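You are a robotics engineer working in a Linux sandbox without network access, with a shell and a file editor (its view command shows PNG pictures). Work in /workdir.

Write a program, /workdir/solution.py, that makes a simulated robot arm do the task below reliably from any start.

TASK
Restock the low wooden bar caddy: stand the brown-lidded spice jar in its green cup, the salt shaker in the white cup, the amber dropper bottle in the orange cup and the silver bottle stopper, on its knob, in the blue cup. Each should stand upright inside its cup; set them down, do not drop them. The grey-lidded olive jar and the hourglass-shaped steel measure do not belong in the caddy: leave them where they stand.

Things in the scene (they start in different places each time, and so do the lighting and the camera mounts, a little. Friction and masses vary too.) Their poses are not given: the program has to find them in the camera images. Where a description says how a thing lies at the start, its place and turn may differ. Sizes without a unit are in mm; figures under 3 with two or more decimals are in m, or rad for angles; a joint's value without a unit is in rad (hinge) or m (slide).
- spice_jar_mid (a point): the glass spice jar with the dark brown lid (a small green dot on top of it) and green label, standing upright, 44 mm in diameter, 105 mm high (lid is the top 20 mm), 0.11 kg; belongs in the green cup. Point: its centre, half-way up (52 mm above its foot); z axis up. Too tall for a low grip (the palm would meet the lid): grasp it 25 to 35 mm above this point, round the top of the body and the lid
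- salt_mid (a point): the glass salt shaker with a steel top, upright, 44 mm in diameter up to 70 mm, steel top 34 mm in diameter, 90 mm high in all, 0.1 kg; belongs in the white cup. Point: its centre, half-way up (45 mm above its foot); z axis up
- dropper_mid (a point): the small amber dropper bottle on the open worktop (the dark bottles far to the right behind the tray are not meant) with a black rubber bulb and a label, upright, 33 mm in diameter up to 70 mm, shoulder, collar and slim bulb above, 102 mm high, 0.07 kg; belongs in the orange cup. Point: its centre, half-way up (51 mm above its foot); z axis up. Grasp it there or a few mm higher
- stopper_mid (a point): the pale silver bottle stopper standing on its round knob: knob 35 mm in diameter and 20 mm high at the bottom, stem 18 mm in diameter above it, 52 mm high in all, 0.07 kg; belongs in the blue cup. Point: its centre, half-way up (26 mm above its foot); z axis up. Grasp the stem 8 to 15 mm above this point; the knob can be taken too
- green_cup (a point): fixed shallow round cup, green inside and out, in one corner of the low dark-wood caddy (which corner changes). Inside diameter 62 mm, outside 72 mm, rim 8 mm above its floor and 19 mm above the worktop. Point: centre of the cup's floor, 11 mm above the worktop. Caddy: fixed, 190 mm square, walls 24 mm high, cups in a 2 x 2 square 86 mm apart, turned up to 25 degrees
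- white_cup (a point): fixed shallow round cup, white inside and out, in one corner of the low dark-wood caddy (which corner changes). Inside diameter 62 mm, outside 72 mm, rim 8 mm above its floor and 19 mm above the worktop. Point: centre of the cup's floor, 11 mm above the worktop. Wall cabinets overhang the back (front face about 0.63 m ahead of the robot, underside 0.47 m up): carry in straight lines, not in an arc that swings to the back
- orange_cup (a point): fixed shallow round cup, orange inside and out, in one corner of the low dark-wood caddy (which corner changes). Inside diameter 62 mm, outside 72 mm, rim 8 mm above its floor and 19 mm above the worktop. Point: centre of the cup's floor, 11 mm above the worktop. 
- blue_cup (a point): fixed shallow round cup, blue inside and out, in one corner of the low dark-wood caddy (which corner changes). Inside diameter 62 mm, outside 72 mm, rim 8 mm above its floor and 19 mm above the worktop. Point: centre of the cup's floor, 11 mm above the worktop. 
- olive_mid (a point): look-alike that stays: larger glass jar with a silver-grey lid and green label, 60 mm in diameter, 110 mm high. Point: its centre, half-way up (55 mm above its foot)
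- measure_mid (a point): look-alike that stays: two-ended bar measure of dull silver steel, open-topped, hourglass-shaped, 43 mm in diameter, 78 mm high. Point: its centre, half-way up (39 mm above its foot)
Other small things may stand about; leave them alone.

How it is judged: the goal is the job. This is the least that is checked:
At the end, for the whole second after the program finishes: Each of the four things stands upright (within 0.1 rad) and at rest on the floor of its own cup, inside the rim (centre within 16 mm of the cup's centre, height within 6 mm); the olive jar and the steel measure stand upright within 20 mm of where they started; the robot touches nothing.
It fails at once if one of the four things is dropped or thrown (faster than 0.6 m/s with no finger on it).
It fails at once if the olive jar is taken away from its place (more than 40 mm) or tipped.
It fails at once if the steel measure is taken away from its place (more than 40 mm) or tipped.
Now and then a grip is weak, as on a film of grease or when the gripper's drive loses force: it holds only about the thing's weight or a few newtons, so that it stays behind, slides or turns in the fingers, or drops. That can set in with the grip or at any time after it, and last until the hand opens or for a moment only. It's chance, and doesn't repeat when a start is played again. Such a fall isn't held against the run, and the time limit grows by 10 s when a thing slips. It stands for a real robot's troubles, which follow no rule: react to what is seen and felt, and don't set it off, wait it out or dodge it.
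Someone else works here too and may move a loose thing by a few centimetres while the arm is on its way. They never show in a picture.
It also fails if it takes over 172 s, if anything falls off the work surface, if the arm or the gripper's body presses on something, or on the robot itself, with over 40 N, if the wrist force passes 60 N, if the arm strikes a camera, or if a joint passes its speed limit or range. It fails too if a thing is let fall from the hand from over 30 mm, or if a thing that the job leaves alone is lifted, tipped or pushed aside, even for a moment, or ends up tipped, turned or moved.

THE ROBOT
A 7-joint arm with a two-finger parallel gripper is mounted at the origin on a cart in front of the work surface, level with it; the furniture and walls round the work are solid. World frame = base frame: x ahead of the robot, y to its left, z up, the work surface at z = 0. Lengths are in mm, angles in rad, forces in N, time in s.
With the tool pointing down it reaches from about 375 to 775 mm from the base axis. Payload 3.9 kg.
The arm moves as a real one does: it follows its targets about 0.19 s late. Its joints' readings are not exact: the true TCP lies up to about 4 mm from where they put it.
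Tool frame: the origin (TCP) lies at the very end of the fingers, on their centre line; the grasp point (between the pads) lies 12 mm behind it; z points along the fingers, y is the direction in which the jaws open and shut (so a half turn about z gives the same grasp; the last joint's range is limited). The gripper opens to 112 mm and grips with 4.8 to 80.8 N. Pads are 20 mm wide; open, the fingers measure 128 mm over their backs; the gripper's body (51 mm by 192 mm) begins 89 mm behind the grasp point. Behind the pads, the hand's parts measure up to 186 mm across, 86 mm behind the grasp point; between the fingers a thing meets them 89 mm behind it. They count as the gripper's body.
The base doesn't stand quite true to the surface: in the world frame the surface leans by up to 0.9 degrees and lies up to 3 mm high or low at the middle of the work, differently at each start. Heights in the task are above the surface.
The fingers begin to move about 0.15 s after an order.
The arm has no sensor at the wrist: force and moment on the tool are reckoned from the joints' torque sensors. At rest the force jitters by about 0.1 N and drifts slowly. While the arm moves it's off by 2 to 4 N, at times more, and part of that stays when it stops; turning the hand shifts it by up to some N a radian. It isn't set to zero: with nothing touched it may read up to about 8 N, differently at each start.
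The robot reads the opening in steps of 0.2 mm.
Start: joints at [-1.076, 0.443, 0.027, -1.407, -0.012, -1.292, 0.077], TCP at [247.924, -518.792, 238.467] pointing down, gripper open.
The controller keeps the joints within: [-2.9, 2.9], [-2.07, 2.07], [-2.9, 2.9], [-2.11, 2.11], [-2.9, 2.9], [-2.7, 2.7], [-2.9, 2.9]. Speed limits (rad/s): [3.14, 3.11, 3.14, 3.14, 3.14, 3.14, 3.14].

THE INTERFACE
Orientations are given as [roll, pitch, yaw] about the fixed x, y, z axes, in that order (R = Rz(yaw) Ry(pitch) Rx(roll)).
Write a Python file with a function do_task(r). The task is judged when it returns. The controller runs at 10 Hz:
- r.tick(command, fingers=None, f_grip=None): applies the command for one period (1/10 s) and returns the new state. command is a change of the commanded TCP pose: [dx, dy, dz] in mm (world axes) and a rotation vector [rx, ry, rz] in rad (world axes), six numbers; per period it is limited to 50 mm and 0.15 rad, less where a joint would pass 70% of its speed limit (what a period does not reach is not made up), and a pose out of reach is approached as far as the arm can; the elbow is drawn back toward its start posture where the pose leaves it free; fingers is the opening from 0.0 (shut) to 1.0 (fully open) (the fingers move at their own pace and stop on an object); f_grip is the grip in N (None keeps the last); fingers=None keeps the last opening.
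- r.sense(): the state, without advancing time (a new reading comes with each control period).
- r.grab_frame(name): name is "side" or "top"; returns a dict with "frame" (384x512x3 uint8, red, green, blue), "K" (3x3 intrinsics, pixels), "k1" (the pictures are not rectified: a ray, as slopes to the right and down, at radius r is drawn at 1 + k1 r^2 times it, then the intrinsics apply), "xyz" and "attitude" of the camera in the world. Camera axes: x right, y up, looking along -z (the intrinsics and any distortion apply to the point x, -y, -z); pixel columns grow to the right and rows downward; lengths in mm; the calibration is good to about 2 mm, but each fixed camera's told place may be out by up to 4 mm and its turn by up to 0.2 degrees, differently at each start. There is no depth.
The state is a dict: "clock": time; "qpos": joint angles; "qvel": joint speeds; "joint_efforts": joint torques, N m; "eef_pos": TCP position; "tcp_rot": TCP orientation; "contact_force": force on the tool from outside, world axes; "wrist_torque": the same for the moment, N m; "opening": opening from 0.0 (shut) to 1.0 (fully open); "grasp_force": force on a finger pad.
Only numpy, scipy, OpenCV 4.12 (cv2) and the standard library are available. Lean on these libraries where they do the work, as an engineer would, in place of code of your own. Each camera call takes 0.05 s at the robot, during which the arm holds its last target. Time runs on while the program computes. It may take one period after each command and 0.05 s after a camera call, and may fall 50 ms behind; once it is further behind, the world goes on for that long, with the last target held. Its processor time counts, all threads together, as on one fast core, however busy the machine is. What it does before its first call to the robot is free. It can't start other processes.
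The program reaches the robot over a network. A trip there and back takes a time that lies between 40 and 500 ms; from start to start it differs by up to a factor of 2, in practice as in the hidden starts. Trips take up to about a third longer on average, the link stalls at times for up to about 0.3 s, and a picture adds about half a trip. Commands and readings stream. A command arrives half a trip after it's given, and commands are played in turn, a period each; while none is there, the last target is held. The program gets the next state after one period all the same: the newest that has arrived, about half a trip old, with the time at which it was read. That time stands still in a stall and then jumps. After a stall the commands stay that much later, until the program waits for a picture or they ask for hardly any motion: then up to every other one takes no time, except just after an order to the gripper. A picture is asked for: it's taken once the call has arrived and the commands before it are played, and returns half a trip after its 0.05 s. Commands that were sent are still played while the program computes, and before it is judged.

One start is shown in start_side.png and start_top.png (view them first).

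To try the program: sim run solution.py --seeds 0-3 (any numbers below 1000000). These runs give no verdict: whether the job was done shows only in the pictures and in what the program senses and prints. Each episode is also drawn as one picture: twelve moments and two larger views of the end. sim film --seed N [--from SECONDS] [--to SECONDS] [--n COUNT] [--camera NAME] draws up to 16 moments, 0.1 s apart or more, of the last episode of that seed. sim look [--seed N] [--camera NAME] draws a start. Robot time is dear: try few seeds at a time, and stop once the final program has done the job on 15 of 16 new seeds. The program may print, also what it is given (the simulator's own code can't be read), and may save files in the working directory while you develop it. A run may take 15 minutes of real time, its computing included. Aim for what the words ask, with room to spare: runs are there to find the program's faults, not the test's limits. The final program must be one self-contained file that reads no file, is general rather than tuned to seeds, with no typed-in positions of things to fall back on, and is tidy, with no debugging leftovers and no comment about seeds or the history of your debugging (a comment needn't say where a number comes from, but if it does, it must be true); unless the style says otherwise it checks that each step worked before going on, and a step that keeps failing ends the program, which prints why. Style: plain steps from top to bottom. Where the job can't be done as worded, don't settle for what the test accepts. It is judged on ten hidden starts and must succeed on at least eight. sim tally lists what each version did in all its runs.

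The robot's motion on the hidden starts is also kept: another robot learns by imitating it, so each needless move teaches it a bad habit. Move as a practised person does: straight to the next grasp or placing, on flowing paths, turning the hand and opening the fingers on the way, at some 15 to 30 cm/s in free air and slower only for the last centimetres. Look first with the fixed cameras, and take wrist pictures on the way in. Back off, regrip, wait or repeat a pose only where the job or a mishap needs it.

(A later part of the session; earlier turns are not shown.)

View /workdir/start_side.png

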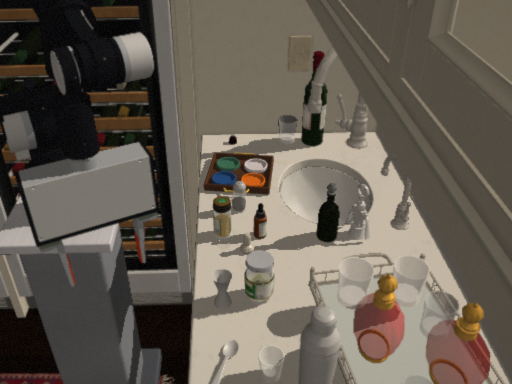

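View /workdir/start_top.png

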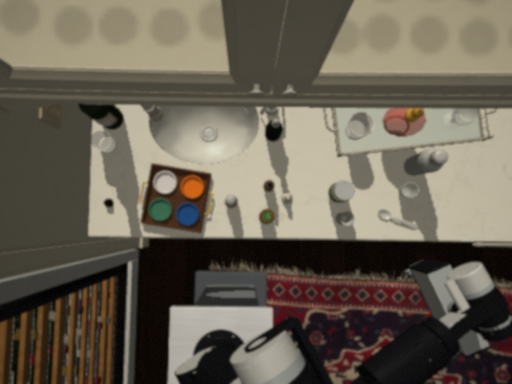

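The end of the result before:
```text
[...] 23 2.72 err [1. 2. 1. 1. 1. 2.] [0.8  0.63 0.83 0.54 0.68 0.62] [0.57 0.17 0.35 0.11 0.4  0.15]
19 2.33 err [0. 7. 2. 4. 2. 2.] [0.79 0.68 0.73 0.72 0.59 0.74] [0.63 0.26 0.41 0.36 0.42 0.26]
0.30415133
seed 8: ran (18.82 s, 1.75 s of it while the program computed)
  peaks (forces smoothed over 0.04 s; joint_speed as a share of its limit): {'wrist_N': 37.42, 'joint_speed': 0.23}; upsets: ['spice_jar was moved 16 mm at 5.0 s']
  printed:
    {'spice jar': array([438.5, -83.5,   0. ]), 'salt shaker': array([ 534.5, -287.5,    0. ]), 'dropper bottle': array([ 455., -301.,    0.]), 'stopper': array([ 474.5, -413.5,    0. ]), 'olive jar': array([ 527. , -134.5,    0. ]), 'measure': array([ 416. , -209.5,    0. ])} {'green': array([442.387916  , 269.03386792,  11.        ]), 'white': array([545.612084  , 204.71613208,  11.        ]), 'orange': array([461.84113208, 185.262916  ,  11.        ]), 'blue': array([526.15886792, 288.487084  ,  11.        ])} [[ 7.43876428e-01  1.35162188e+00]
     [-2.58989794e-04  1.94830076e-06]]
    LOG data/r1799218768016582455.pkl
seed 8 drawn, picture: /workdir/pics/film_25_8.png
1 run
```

```bash
cd /workdir; cat > show.py <<'E'
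import pickle,sys,numpy as np,cv2
np.set_printoptions(precision=1,suppress=True,linewidth=200)
L=pickle.load(open('data/run%s.pkl'%sys.argv[1],'rb')); t0,t1=map(float,sys.argv[2:4])
c=np.array([247.924,-518.792,238.467])
for e in L:
    if e[0]=='f':
        if t0<=e[3]['clock']<=t1: print('frame',e[1],'%.2f'%e[3]['clock'],e[3]['eef_pos'])
        continue
    c=c+e[1][:3]; s=e[4]
    if t0<=s['clock']<=t1: print('%.2f'%s['clock'],c,s['eef_pos'],s['contact_force'],'op %.1f gf %.1f'%(s['opening']*112,s['grasp_force']),e[2] and round(e[2]*112),'q7 %.2f'%s['qpos'][6])
E
python show.py 8 0 99; python - <<'E'
import pickle,numpy as np,cv2
L=[e for e in pickle.load(open('data/run8.pkl','rb')) if e[0]=='f'][2:]
ims=[cv2.resize(e[2]['frame'][:330,60:400] if e[1]=='side' else e[2]['frame'][54:,40:380],None,fx=2,fy=2,interpolation=cv2.INTER_CUBIC) for e in L]
ims.append(0*ims[0])
cv2.imwrite('a.png',np.vstack([np.hstack(ims[i:i+3]) for i in (0,3,6)])[...,::-1])
E
```

View /workdir/a.png

```text
frame side 0.29 [ 247.8 -518.5  237.9]
frame top 0.64 [ 247.8 -518.5  237.8]
2.49 [ 248.5 -517.5  238.1] [ 247.8 -518.5  237.9] [-0.3 -1.1  2.2] op 112.0 gf 0.0 70 q7 0.08
2.57 [ 250.2 -513.6  237.2] [ 247.8 -518.5  237.8] [-0.3 -1.2  2.1] op 112.0 gf 0.0 70 q7 0.08
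2.68 [ 253.  -507.4  235.6] [ 247.8 -518.5  237.8] [-0.3 -1.   2.1] op 112.0 gf 0.0 70 q7 0.08
2.75 [ 256.7 -498.9  233.5] [ 247.8 -518.4  237.8] [-0.3 -1.1  2.3] op 112.0 gf 0.0 70 q7 0.08
2.88 [ 261.3 -488.5  231. ] [ 247.9 -517.2  237.8] [-0.6 -1.4  1.4] op 100.4 gf 0.0 70 q7 0.08
2.98 [ 266.7 -476.2  227.9] [ 250.2 -513.1  236.7] [ 0.6 -0.7  1.4] op 88.3 gf 0.0 70 q7 0.09
3.09 [ 272.8 -462.3  224.5] [ 253.1 -506.3  235.2] [-0.5 -0.7  2. ] op 74.8 gf 0.0 70 q7 0.11
3.19 [ 279.6 -446.8  220.6] [ 257.1 -497.6  233.2] [-0.9  0.5  2.5] op 70.6 gf 0.0 70 q7 0.13
3.28 [ 287.  -430.1  216.5] [ 261.6 -487.9  230.9] [ 0.2 -2.   1.5] op 70.1 gf 0.0 70 q7 0.15
3.36 [ 294.9 -412.2  212. ] [ 265.7 -478.9  228.7] [-0.6 -0.2  1.6] op 70.1 gf 0.0 70 q7 0.18
3.49 [ 303.2 -393.4  207.4] [ 273.7 -460.9  224.4] [ 0.3 -0.5  2.6] op 70.1 gf 0.0 70 q7 0.22
3.59 [ 311.8 -373.7  202.5] [ 280. -447.  221.] [ 0.3 -1.5  0.8] op 70.1 gf 0.0 70 q7 0.26
3.68 [ 320.8 -353.5  197.5] [ 286.3 -432.7  217.4] [0.8 0.7 1.3] op 70.1 gf 0.0 70 q7 0.30
3.78 [ 329.9 -332.8  192.4] [ 294.  -415.5  213.1] [0.  0.6 2.7] op 70.1 gf 0.0 70 q7 0.35
3.88 [ 339.1 -311.8  187.2] [ 301.4 -398.6  209. ] [-1.3 -0.1  1.7] op 70.1 gf 0.0 70 q7 0.40
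3.98 [ 348.4 -290.8  181.9] [ 310.  -379.4  204.2] [-0.6  0.2  1.5] op 70.1 gf 0.0 70 q7 0.46
4.08 [ 357.6 -269.9  176.8] [ 319.5 -357.8  198.9] [-1.4  0.7  1.6] op 70.1 gf 0.0 70 q7 0.53
4.15 [ 366.7 -249.2  171.6] [ 325.2 -344.4  195.6] [-0.6  0.2  1.5] op 70.1 gf 0.0 70 q7 0.57
4.29 [ 375.7 -228.9  166.6] [ 337.1 -315.7  188.4] [0.8 1.  2.3] op 70.1 gf 0.0 70 q7 0.67
4.39 [ 384.3 -209.3  161.7] [ 345.6 -295.4  183.2] [-1.5  1.1  2.8] op 70.1 gf 0.0 70 q7 0.74
4.49 [ 392.6 -190.4  157.1] [ 355.  -274.3  178. ] [-0.4 -0.4  0.7] op 70.1 gf 0.0 70 q7 0.81
4.57 [ 400.5 -172.5  152.6] [ 362.1 -258.5  174.1] [-2.7  1.1  1.9] op 70.1 gf 0.0 70 q7 0.87
4.68 [ 407.9 -155.8  148.5] [ 372.7 -234.4  168.2] [-0.7  1.2  2.7] op 70.1 gf 0.0 70 q7 0.95
4.79 [ 414.7 -140.4  144.6] [ 382.1 -213.2  163.1] [-1.4  1.4  1.8] op 70.1 gf 0.0 70 q7 1.03
4.89 [ 420.8 -126.4  141.2] [ 390.6 -194.5  159.4] [-0.8  0.   2.3] op 70.1 gf 0.0 70 q7 1.10
4.99 [ 426.2 -114.1  138.1] [ 398.9 -176.8  156.7] [-2.2  2.1  1.6] op 70.1 gf 0.0 70 q7 1.16
5.07 [ 430.8 -103.7  135.6] [ 404.8 -164.1  154.5] [-1.3  1.4  2.6] op 70.1 gf 0.0 70 q7 1.21
5.16 [434.5 -95.3 133.5] [ 411.1 -149.9  151.3] [-0.2  1.9  2.2] op 70.1 gf 0.0 70 q7 1.26
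5.28 [437.3 -89.  131.9] [ 418.8 -132.4  146.9] [-1.1  0.2  0.7] op 70.1 gf 0.0 70 q7 1.32
5.38 [439.  -85.2 131. ] [ 424.2 -119.8  143.8] [-2.8  0.6  1.8] op 70.1 gf 0.0 70 q7 1.36
5.47 [439.6 -83.9 130.6] [ 428.  -109.6  141. ] [-0.5  2.3  2.6] op 70.1 gf 0.0 70 q7 1.40
frame side 5.88 [438.2 -83.7 131.1]
frame top 6.20 [439.5 -83.5 130.6]
6.32 [439.6 -83.9 128.1] [439.5 -83.7 130.6] [-1.2 -0.3  2. ] op 70.1 gf 0.0 None q7 1.48
6.38 [439.6 -83.9 121.3] [439.5 -83.8 130.6] [-1.3 -0.2  1.9] op 70.1 gf 0.0 None q7 1.48
6.50 [439.6 -83.9 111.7] [439.5 -83.8 130.6] [-1.1 -0.4  2. ] op 70.1 gf 0.0 None q7 1.48
6.61 [439.6 -83.9 100.6] [440.4 -84.1 129.8] [-1.8 -0.8  1.6] op 70.1 gf 0.0 None q7 1.48
6.72 [439.6 -83.9  89.6] [443.  -84.8 126.8] [-0.7  0.3  2.5] op 70.1 gf 0.0 None q7 1.48
6.82 [439.6 -83.9  80. ] [442.7 -85.  119.4] [-0.7  1.3  1.4] op 70.1 gf 0.0 None q7 1.48
6.90 [439.6 -83.9  73.2] [441.5 -85.1 111.1] [0.8 2.  1.6] op 70.1 gf 0.0 None q7 1.48
7.01 [439.6 -83.9  70.6] [440.6 -84.5  99.7] [-1.8  3.   1.9] op 70.1 gf 0.0 None q7 1.48
7.12 [439.6 -83.9  70.6] [440.  -84.2  88.7] [-1.9  2.6  2.3] op 70.1 gf 0.0 0 q7 1.47
7.21 [439.6 -83.9  70.6] [439.7 -84.   80.9] [-1.4  0.9  1.4] op 70.1 gf 0.0 0 q7 1.47
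7.30 [439.6 -83.9  70.6] [439.5 -83.9  75.3] [-1.8  1.1  0.1] op 70.1 gf 0.0 0 q7 1.47
7.42 [439.6 -83.9  70.6] [439.4 -83.9  71.9] [-2.  -0.3  2.4] op 68.0 gf 0.0 0 q7 1.47
7.52 [439.6 -83.9  70.6] [439.7 -83.9  71.2] [-1.   0.1  3.5] op 57.5 gf 0.2 0 q7 1.47
7.62 [439.6 -83.9  70.6] [439.5 -83.9  70.9] [-1.4  0.3  3.9] op 45.2 gf 0.1 0 q7 1.47
7.69 [439.6 -83.9  70.6] [439.3 -83.8  70.8] [-2.3  1.   6.8] op 37.6 gf 17.8 0 q7 1.46
7.80 [439.6 -83.9  70.6] [439.1 -83.9  70.7] [-0.9  0.9 10.2] op 37.6 gf 17.8 0 q7 1.46
7.91 [439.6 -83.9  70.6] [439.1 -83.9  70.7] [ 0.1  0.7 12.5] op 37.6 gf 17.8 0 q7 1.46
8.01 [439.6 -83.9  70.6] [438.9 -83.9  70.7] [ 0.7  0.6 14.5] op 37.6 gf 17.8 0 q7 1.46
frame side 8.38 [438.9 -84.   70.7]
8.46 [439.6 -83.9  75.1] [438.9 -84.   70.7] [ 0.4  0.3 15.3] op 37.6 gf 17.8 None q7 1.45
8.58 [439.6 -83.9  87. ] [439.  -83.9  70.7] [ 0.3  0.2 15.2] op 37.6 gf 17.9 None q7 1.45
8.66 [439.6 -83.9 104.3] [439.  -84.   70.7] [ 0.2  0.3 15. ] op 37.6 gf 17.8 None q7 1.45
8.78 [439.6 -83.9 124.8] [438.9 -83.9  70.8] [-0.8  0.4  4.7] op 37.6 gf 17.9 None q7 1.45
8.85 [439.6 -83.9 146.4] [436.3 -83.5  71.9] [-2.1  1.9  0.3] op 37.6 gf 17.9 None q7 1.45
8.97 [439.6 -83.9 166.9] [436.5 -83.6  84.7] [ 0.4  1.4 -0.3] op 37.6 gf 17.9 None q7 1.45
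9.07 [439.6 -83.9 184.2] [437.5 -83.6 100. ] [-0.2  0.7  0.7] op 37.6 gf 17.9 None q7 1.45
9.17 [439.6 -83.9 196.2] [438.  -83.4 119.1] [-1.4  1.6  0.4] op 37.6 gf 17.9 None q7 1.45
9.25 [439.6 -83.9 200.6] [438.4 -83.2 136.1] [-2.7  2.8 -0.8] op 37.6 gf 17.9 None q7 1.45
9.38 [439.6 -81.9 200.6] [438.9 -82.8 162.2] [-1.2  2.3  2. ] op 37.6 gf 17.9 None q7 1.45
9.47 [439.7 -76.3 200.6] [439.1 -82.5 177.1] [-3.1  2.9  0.2] op 37.6 gf 17.9 None q7 1.45
9.55 [439.8 -67.4 200.6] [439.2 -82.4 186.2] [-2.2  3.6 -1.5] op 37.6 gf 17.9 None q7 1.45
9.67 [439.9 -55.6 200.6] [439.3 -82.  194.7] [-1.4  2.   0.9] op 37.6 gf 17.9 None q7 1.46
9.74 [440.1 -41.1 200.6] [439.2 -80.9 197.2] [-0.9  1.4  0.4] op 37.6 gf 17.9 None q7 1.46
9.87 [440.2 -24.4 200.6] [439.5 -76.  199.3] [-2.   1.6  0.5] op 37.6 gf 17.9 None q7 1.48
9.94 [440.4  -5.8 200.6] [440.4 -71.3 200.7] [-1.1  1.2  0.5] op 37.6 gf 17.9 None q7 1.49
10.07 [440.7  14.4 200.6] [441.8 -59.1 202. ] [-3.1  1.4  1.8] op 37.6 gf 17.9 None q7 1.52
10.17 [440.9  35.8 200.6] [441.2 -45.7 201.6] [-1.8  0.9  0.9] op 37.6 gf 17.9 None q7 1.55
10.24 [441.1  58.1 200.6] [441.2 -34.3 201.5] [-1.2  0.6  0.3] op 37.6 gf 17.9 None q7 1.58
10.36 [441.4  80.9 200.6] [441.4 -14.1 201.6] [-2.8  0.7  0.2] op 37.6 gf 17.9 None q7 1.63
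10.45 [441.7 103.9 200.6] [441.7   3.4 201.6] [-1.3  0.8  1.3] op 37.6 gf 17.9 None q7 1.67
10.54 [441.9 126.7 200.6] [442.   22.2 201.6] [-1.2  1.2  0.9] op 37.6 gf 17.9 None q7 1.71
10.67 [442.2 149.  200.6] [441.2  49.1 201.4] [-1.4  1.5  1.5] op 37.6 gf 17.9 None q7 1.78
10.77 [442.4 170.4 200.6] [440.2  71.1 202.1] [-1.   1.7 -0.2] op 37.6 gf 17.9 None q7 1.83
10.85 [442.6 190.6 200.6] [440.7  90.  203.3] [-1.5  0.   0.6] op 37.6 gf 17.9 None q7 1.87
10.98 [442.8 209.2 200.6] [441.1 120.2 203.7] [-1.   2.6  1.5] op 37.6 gf 17.9 None q7 1.94
11.02 [443.  225.9 200.6] [441.2 127.7 203.7] [-0.8  3.4  1.9] op 37.6 gf 17.9 None q7 1.96
11.02 [443.2 240.4 200.6] [441.2 127.7 203.7] [-0.8  3.4  1.9] op 37.6 gf 17.9 None q7 1.96
11.28 [443.3 252.3 200.6] [441.7 184.1 203.8] [-1.9  2.7  0.8] op 37.6 gf 17.9 None q7 2.08
11.37 [443.4 261.1 200.6] [441.6 197.7 203.6] [-0.8  2.2 -0.2] op 37.6 gf 17.8 None q7 2.10
11.47 [443.4 266.7 200.6] [441.9 206.6 203. ] [-1.6  1.  -0.5] op 37.6 gf 17.9 None q7 2.12
11.57 [443.5 268.7 200.6] [442.9 217.9 202.4] [ 0.2 -0.7  0.1] op 37.6 gf 17.9 None q7 2.14
frame side 12.09 [442.6 268.6 200.4]
frame top 12.43 [443.4 268.9 200.7]
12.52 [443.5 268.7 195.4] [443.5 268.7 200.7] [-2.1  0.3  1.3] op 37.6 gf 17.9 None q7 2.23
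12.63 [443.5 268.7 182. ] [443.6 268.7 200.7] [-2.   0.6  1.2] op 37.6 gf 17.9 None q7 2.23
12.73 [443.5 268.7 163.6] [443.5 268.5 200.6] [-1.4  0.5  1.4] op 37.6 gf 17.9 None q7 2.23
12.82 [443.5 268.7 143.6] [443.5 268.3 199.8] [-2.5  0.4  2. ] op 37.6 gf 17.9 None q7 2.23
12.92 [443.5 268.7 125.3] [445.7 269.5 194.5] [-1.8  3.4  1.8] op 37.6 gf 17.9 None q7 2.23
13.03 [443.5 268.7 111.8] [445.1 268.9 178.8] [-0.1  2.1 -0.8] op 37.6 gf 17.9 None q7 2.23
13.12 [443.5 268.7 106.6] [445.1 268.9 164.5] [-1.2  2.9  0.5] op 37.6 gf 17.9 None q7 2.23
13.22 [443.5 268.7 106.6] [445.1 269.  147. ] [ 0.1  2.  -0.5] op 37.6 gf 17.9 None q7 2.23
13.32 [443.5 268.7 106.6] [444.8 268.8 130.1] [-1.1  1.4  0.9] op 37.6 gf 17.9 None q7 2.23
frame side 13.68 [444.  268.6 107.8]
13.78 [443.5 268.7 104.6] [443.9 268.7 107.4] [-1.7  2.6  1.5] op 37.6 gf 17.9 None q7 2.22
13.90 [443.5 268.7 100.1] [443.7 268.8 107.2] [-1.6  2.8  1.1] op 37.6 gf 17.9 None q7 2.22
13.99 [443.5 268.7  95.7] [443.7 268.7 106.9] [-1.5  3.   0.9] op 37.6 gf 17.9 None q7 2.22
14.06 [443.5 268.7  93.6] [443.7 268.8 106.5] [-1.4  3.3  1.2] op 37.6 gf 17.9 None q7 2.22
14.20 [443.5 268.7  92.1] [443.7 268.7 103.3] [-1.3  1.9  0.7] op 37.6 gf 17.9 None q7 2.22
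14.28 [443.5 268.7  90.6] [443.6 268.7 100. ] [-1.3  1.4  1.2] op 37.6 gf 17.9 None q7 2.22
14.36 [443.5 268.7  89.1] [443.4 268.6  97.2] [-0.2  1.7  0.8] op 37.6 gf 17.9 None q7 2.22
14.49 [443.5 268.7  87.6] [443.4 268.6  93.8] [0.1 2.2 0.7] op 37.6 gf 17.9 None q7 2.21
14.59 [443.5 268.7  86.1] [443.4 268.7  92.1] [0.2 2.4 0.3] op 37.6 gf 17.9 None q7 2.21
14.70 [443.5 268.7  84.6] [443.5 268.7  90.5] [-0.   1.5  0.5] op 37.6 gf 17.9 None q7 2.21
14.75 [443.5 268.7  83.1] [443.5 268.7  89.7] [ 0.1  1.1 -0.1] op 37.6 gf 17.9 None q7 2.21
14.90 [443.5 268.7  81.6] [444.2 268.3  88.7] [-1.6 -0.6 14. ] op 37.6 gf 18.6 None q7 2.21
14.99 [443.5 268.7  81.6] [444.8 268.2  88.1] [-2.9 -1.7 21.3] op 37.4 gf 18.9 None q7 2.21
15.09 [443.5 268.7  81.6] [445.1 267.5  87.6] [-3.8 -4.2 27.5] op 37.4 gf 19.1 None q7 2.21
15.18 [443.5 268.7  81.6] [445.7 267.8  86.8] [-4.1 -5.1 33.4] op 36.9 gf 19.2 None q7 2.20
15.30 [443.5 268.7  81.6] [445.8 266.7  86.2] [-5.4 -6.2 38.1] op 36.7 gf 19.4 None q7 2.20
15.39 [443.5 268.7  81.6] [445.8 266.5  85.9] [-5.6 -6.5 37.1] op 36.5 gf 19.5 70 q7 2.20
15.50 [443.5 268.7  81.6] [445.7 266.1  85.8] [-4.8 -6.4 38.2] op 36.5 gf 19.5 70 q7 2.20
15.57 [443.5 268.7  81.6] [445.7 265.9  85.6] [-4.5 -6.2 35.5] op 36.2 gf 19.5 70 q7 2.20
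15.70 [443.5 268.7  81.6] [445.5 266.1  85.1] [-0.6 -0.6  4.2] op 36.7 gf 0.9 70 q7 2.20
15.80 [443.5 268.7  81.6] [444.2 268.3  82.5] [-0.9  1.9  2.5] op 45.9 gf 0.0 70 q7 2.20
15.90 [443.5 268.7  81.6] [443.3 268.9  81.4] [0.1 1.8 2.9] op 58.0 gf 0.0 70 q7 2.20
16.00 [443.5 268.7  86.8] [443.1 268.7  81.2] [0.4 2.1 2.3] op 68.0 gf 0.0 None q7 2.20
16.10 [443.5 268.7  99.8] [443.  268.4  81.2] [0.2 1.7 2.1] op 69.9 gf 0.0 None q7 2.19
16.20 [443.5 268.7 116.6] [442.8 268.3  81.1] [-0.1  1.3  1.9] op 69.9 gf 0.0 None q7 2.19
16.30 [443.5 268.7 133.5] [442.7 268.2  81.2] [0.1 1.4 1.9] op 70.1 gf 0.0 None q7 2.19
16.40 [443.5 268.7 146.5] [441.  267.   83.5] [-1.3  1.7  0.4] op 70.1 gf 0.0 None q7 2.19
16.49 [443.5 268.7 151.6] [441.4 267.2  93.4] [-1.8  2.7  1.4] op 70.1 gf 0.0 None q7 2.19
16.60 [443.5 268.7 151.6] [442.6 268.  110.8] [-0.2  3.2  0.7] op 70.1 gf 0.0 None q7 2.19
16.70 [443.5 268.7 151.6] [443.1 268.4 126.4] [-0.3  1.   3.3] op 70.1 gf 0.0 None q7 2.19
frame side 17.07 [443.3 268.6 150.2]
frame top 17.43 [443.4 268.7 151.4]
```

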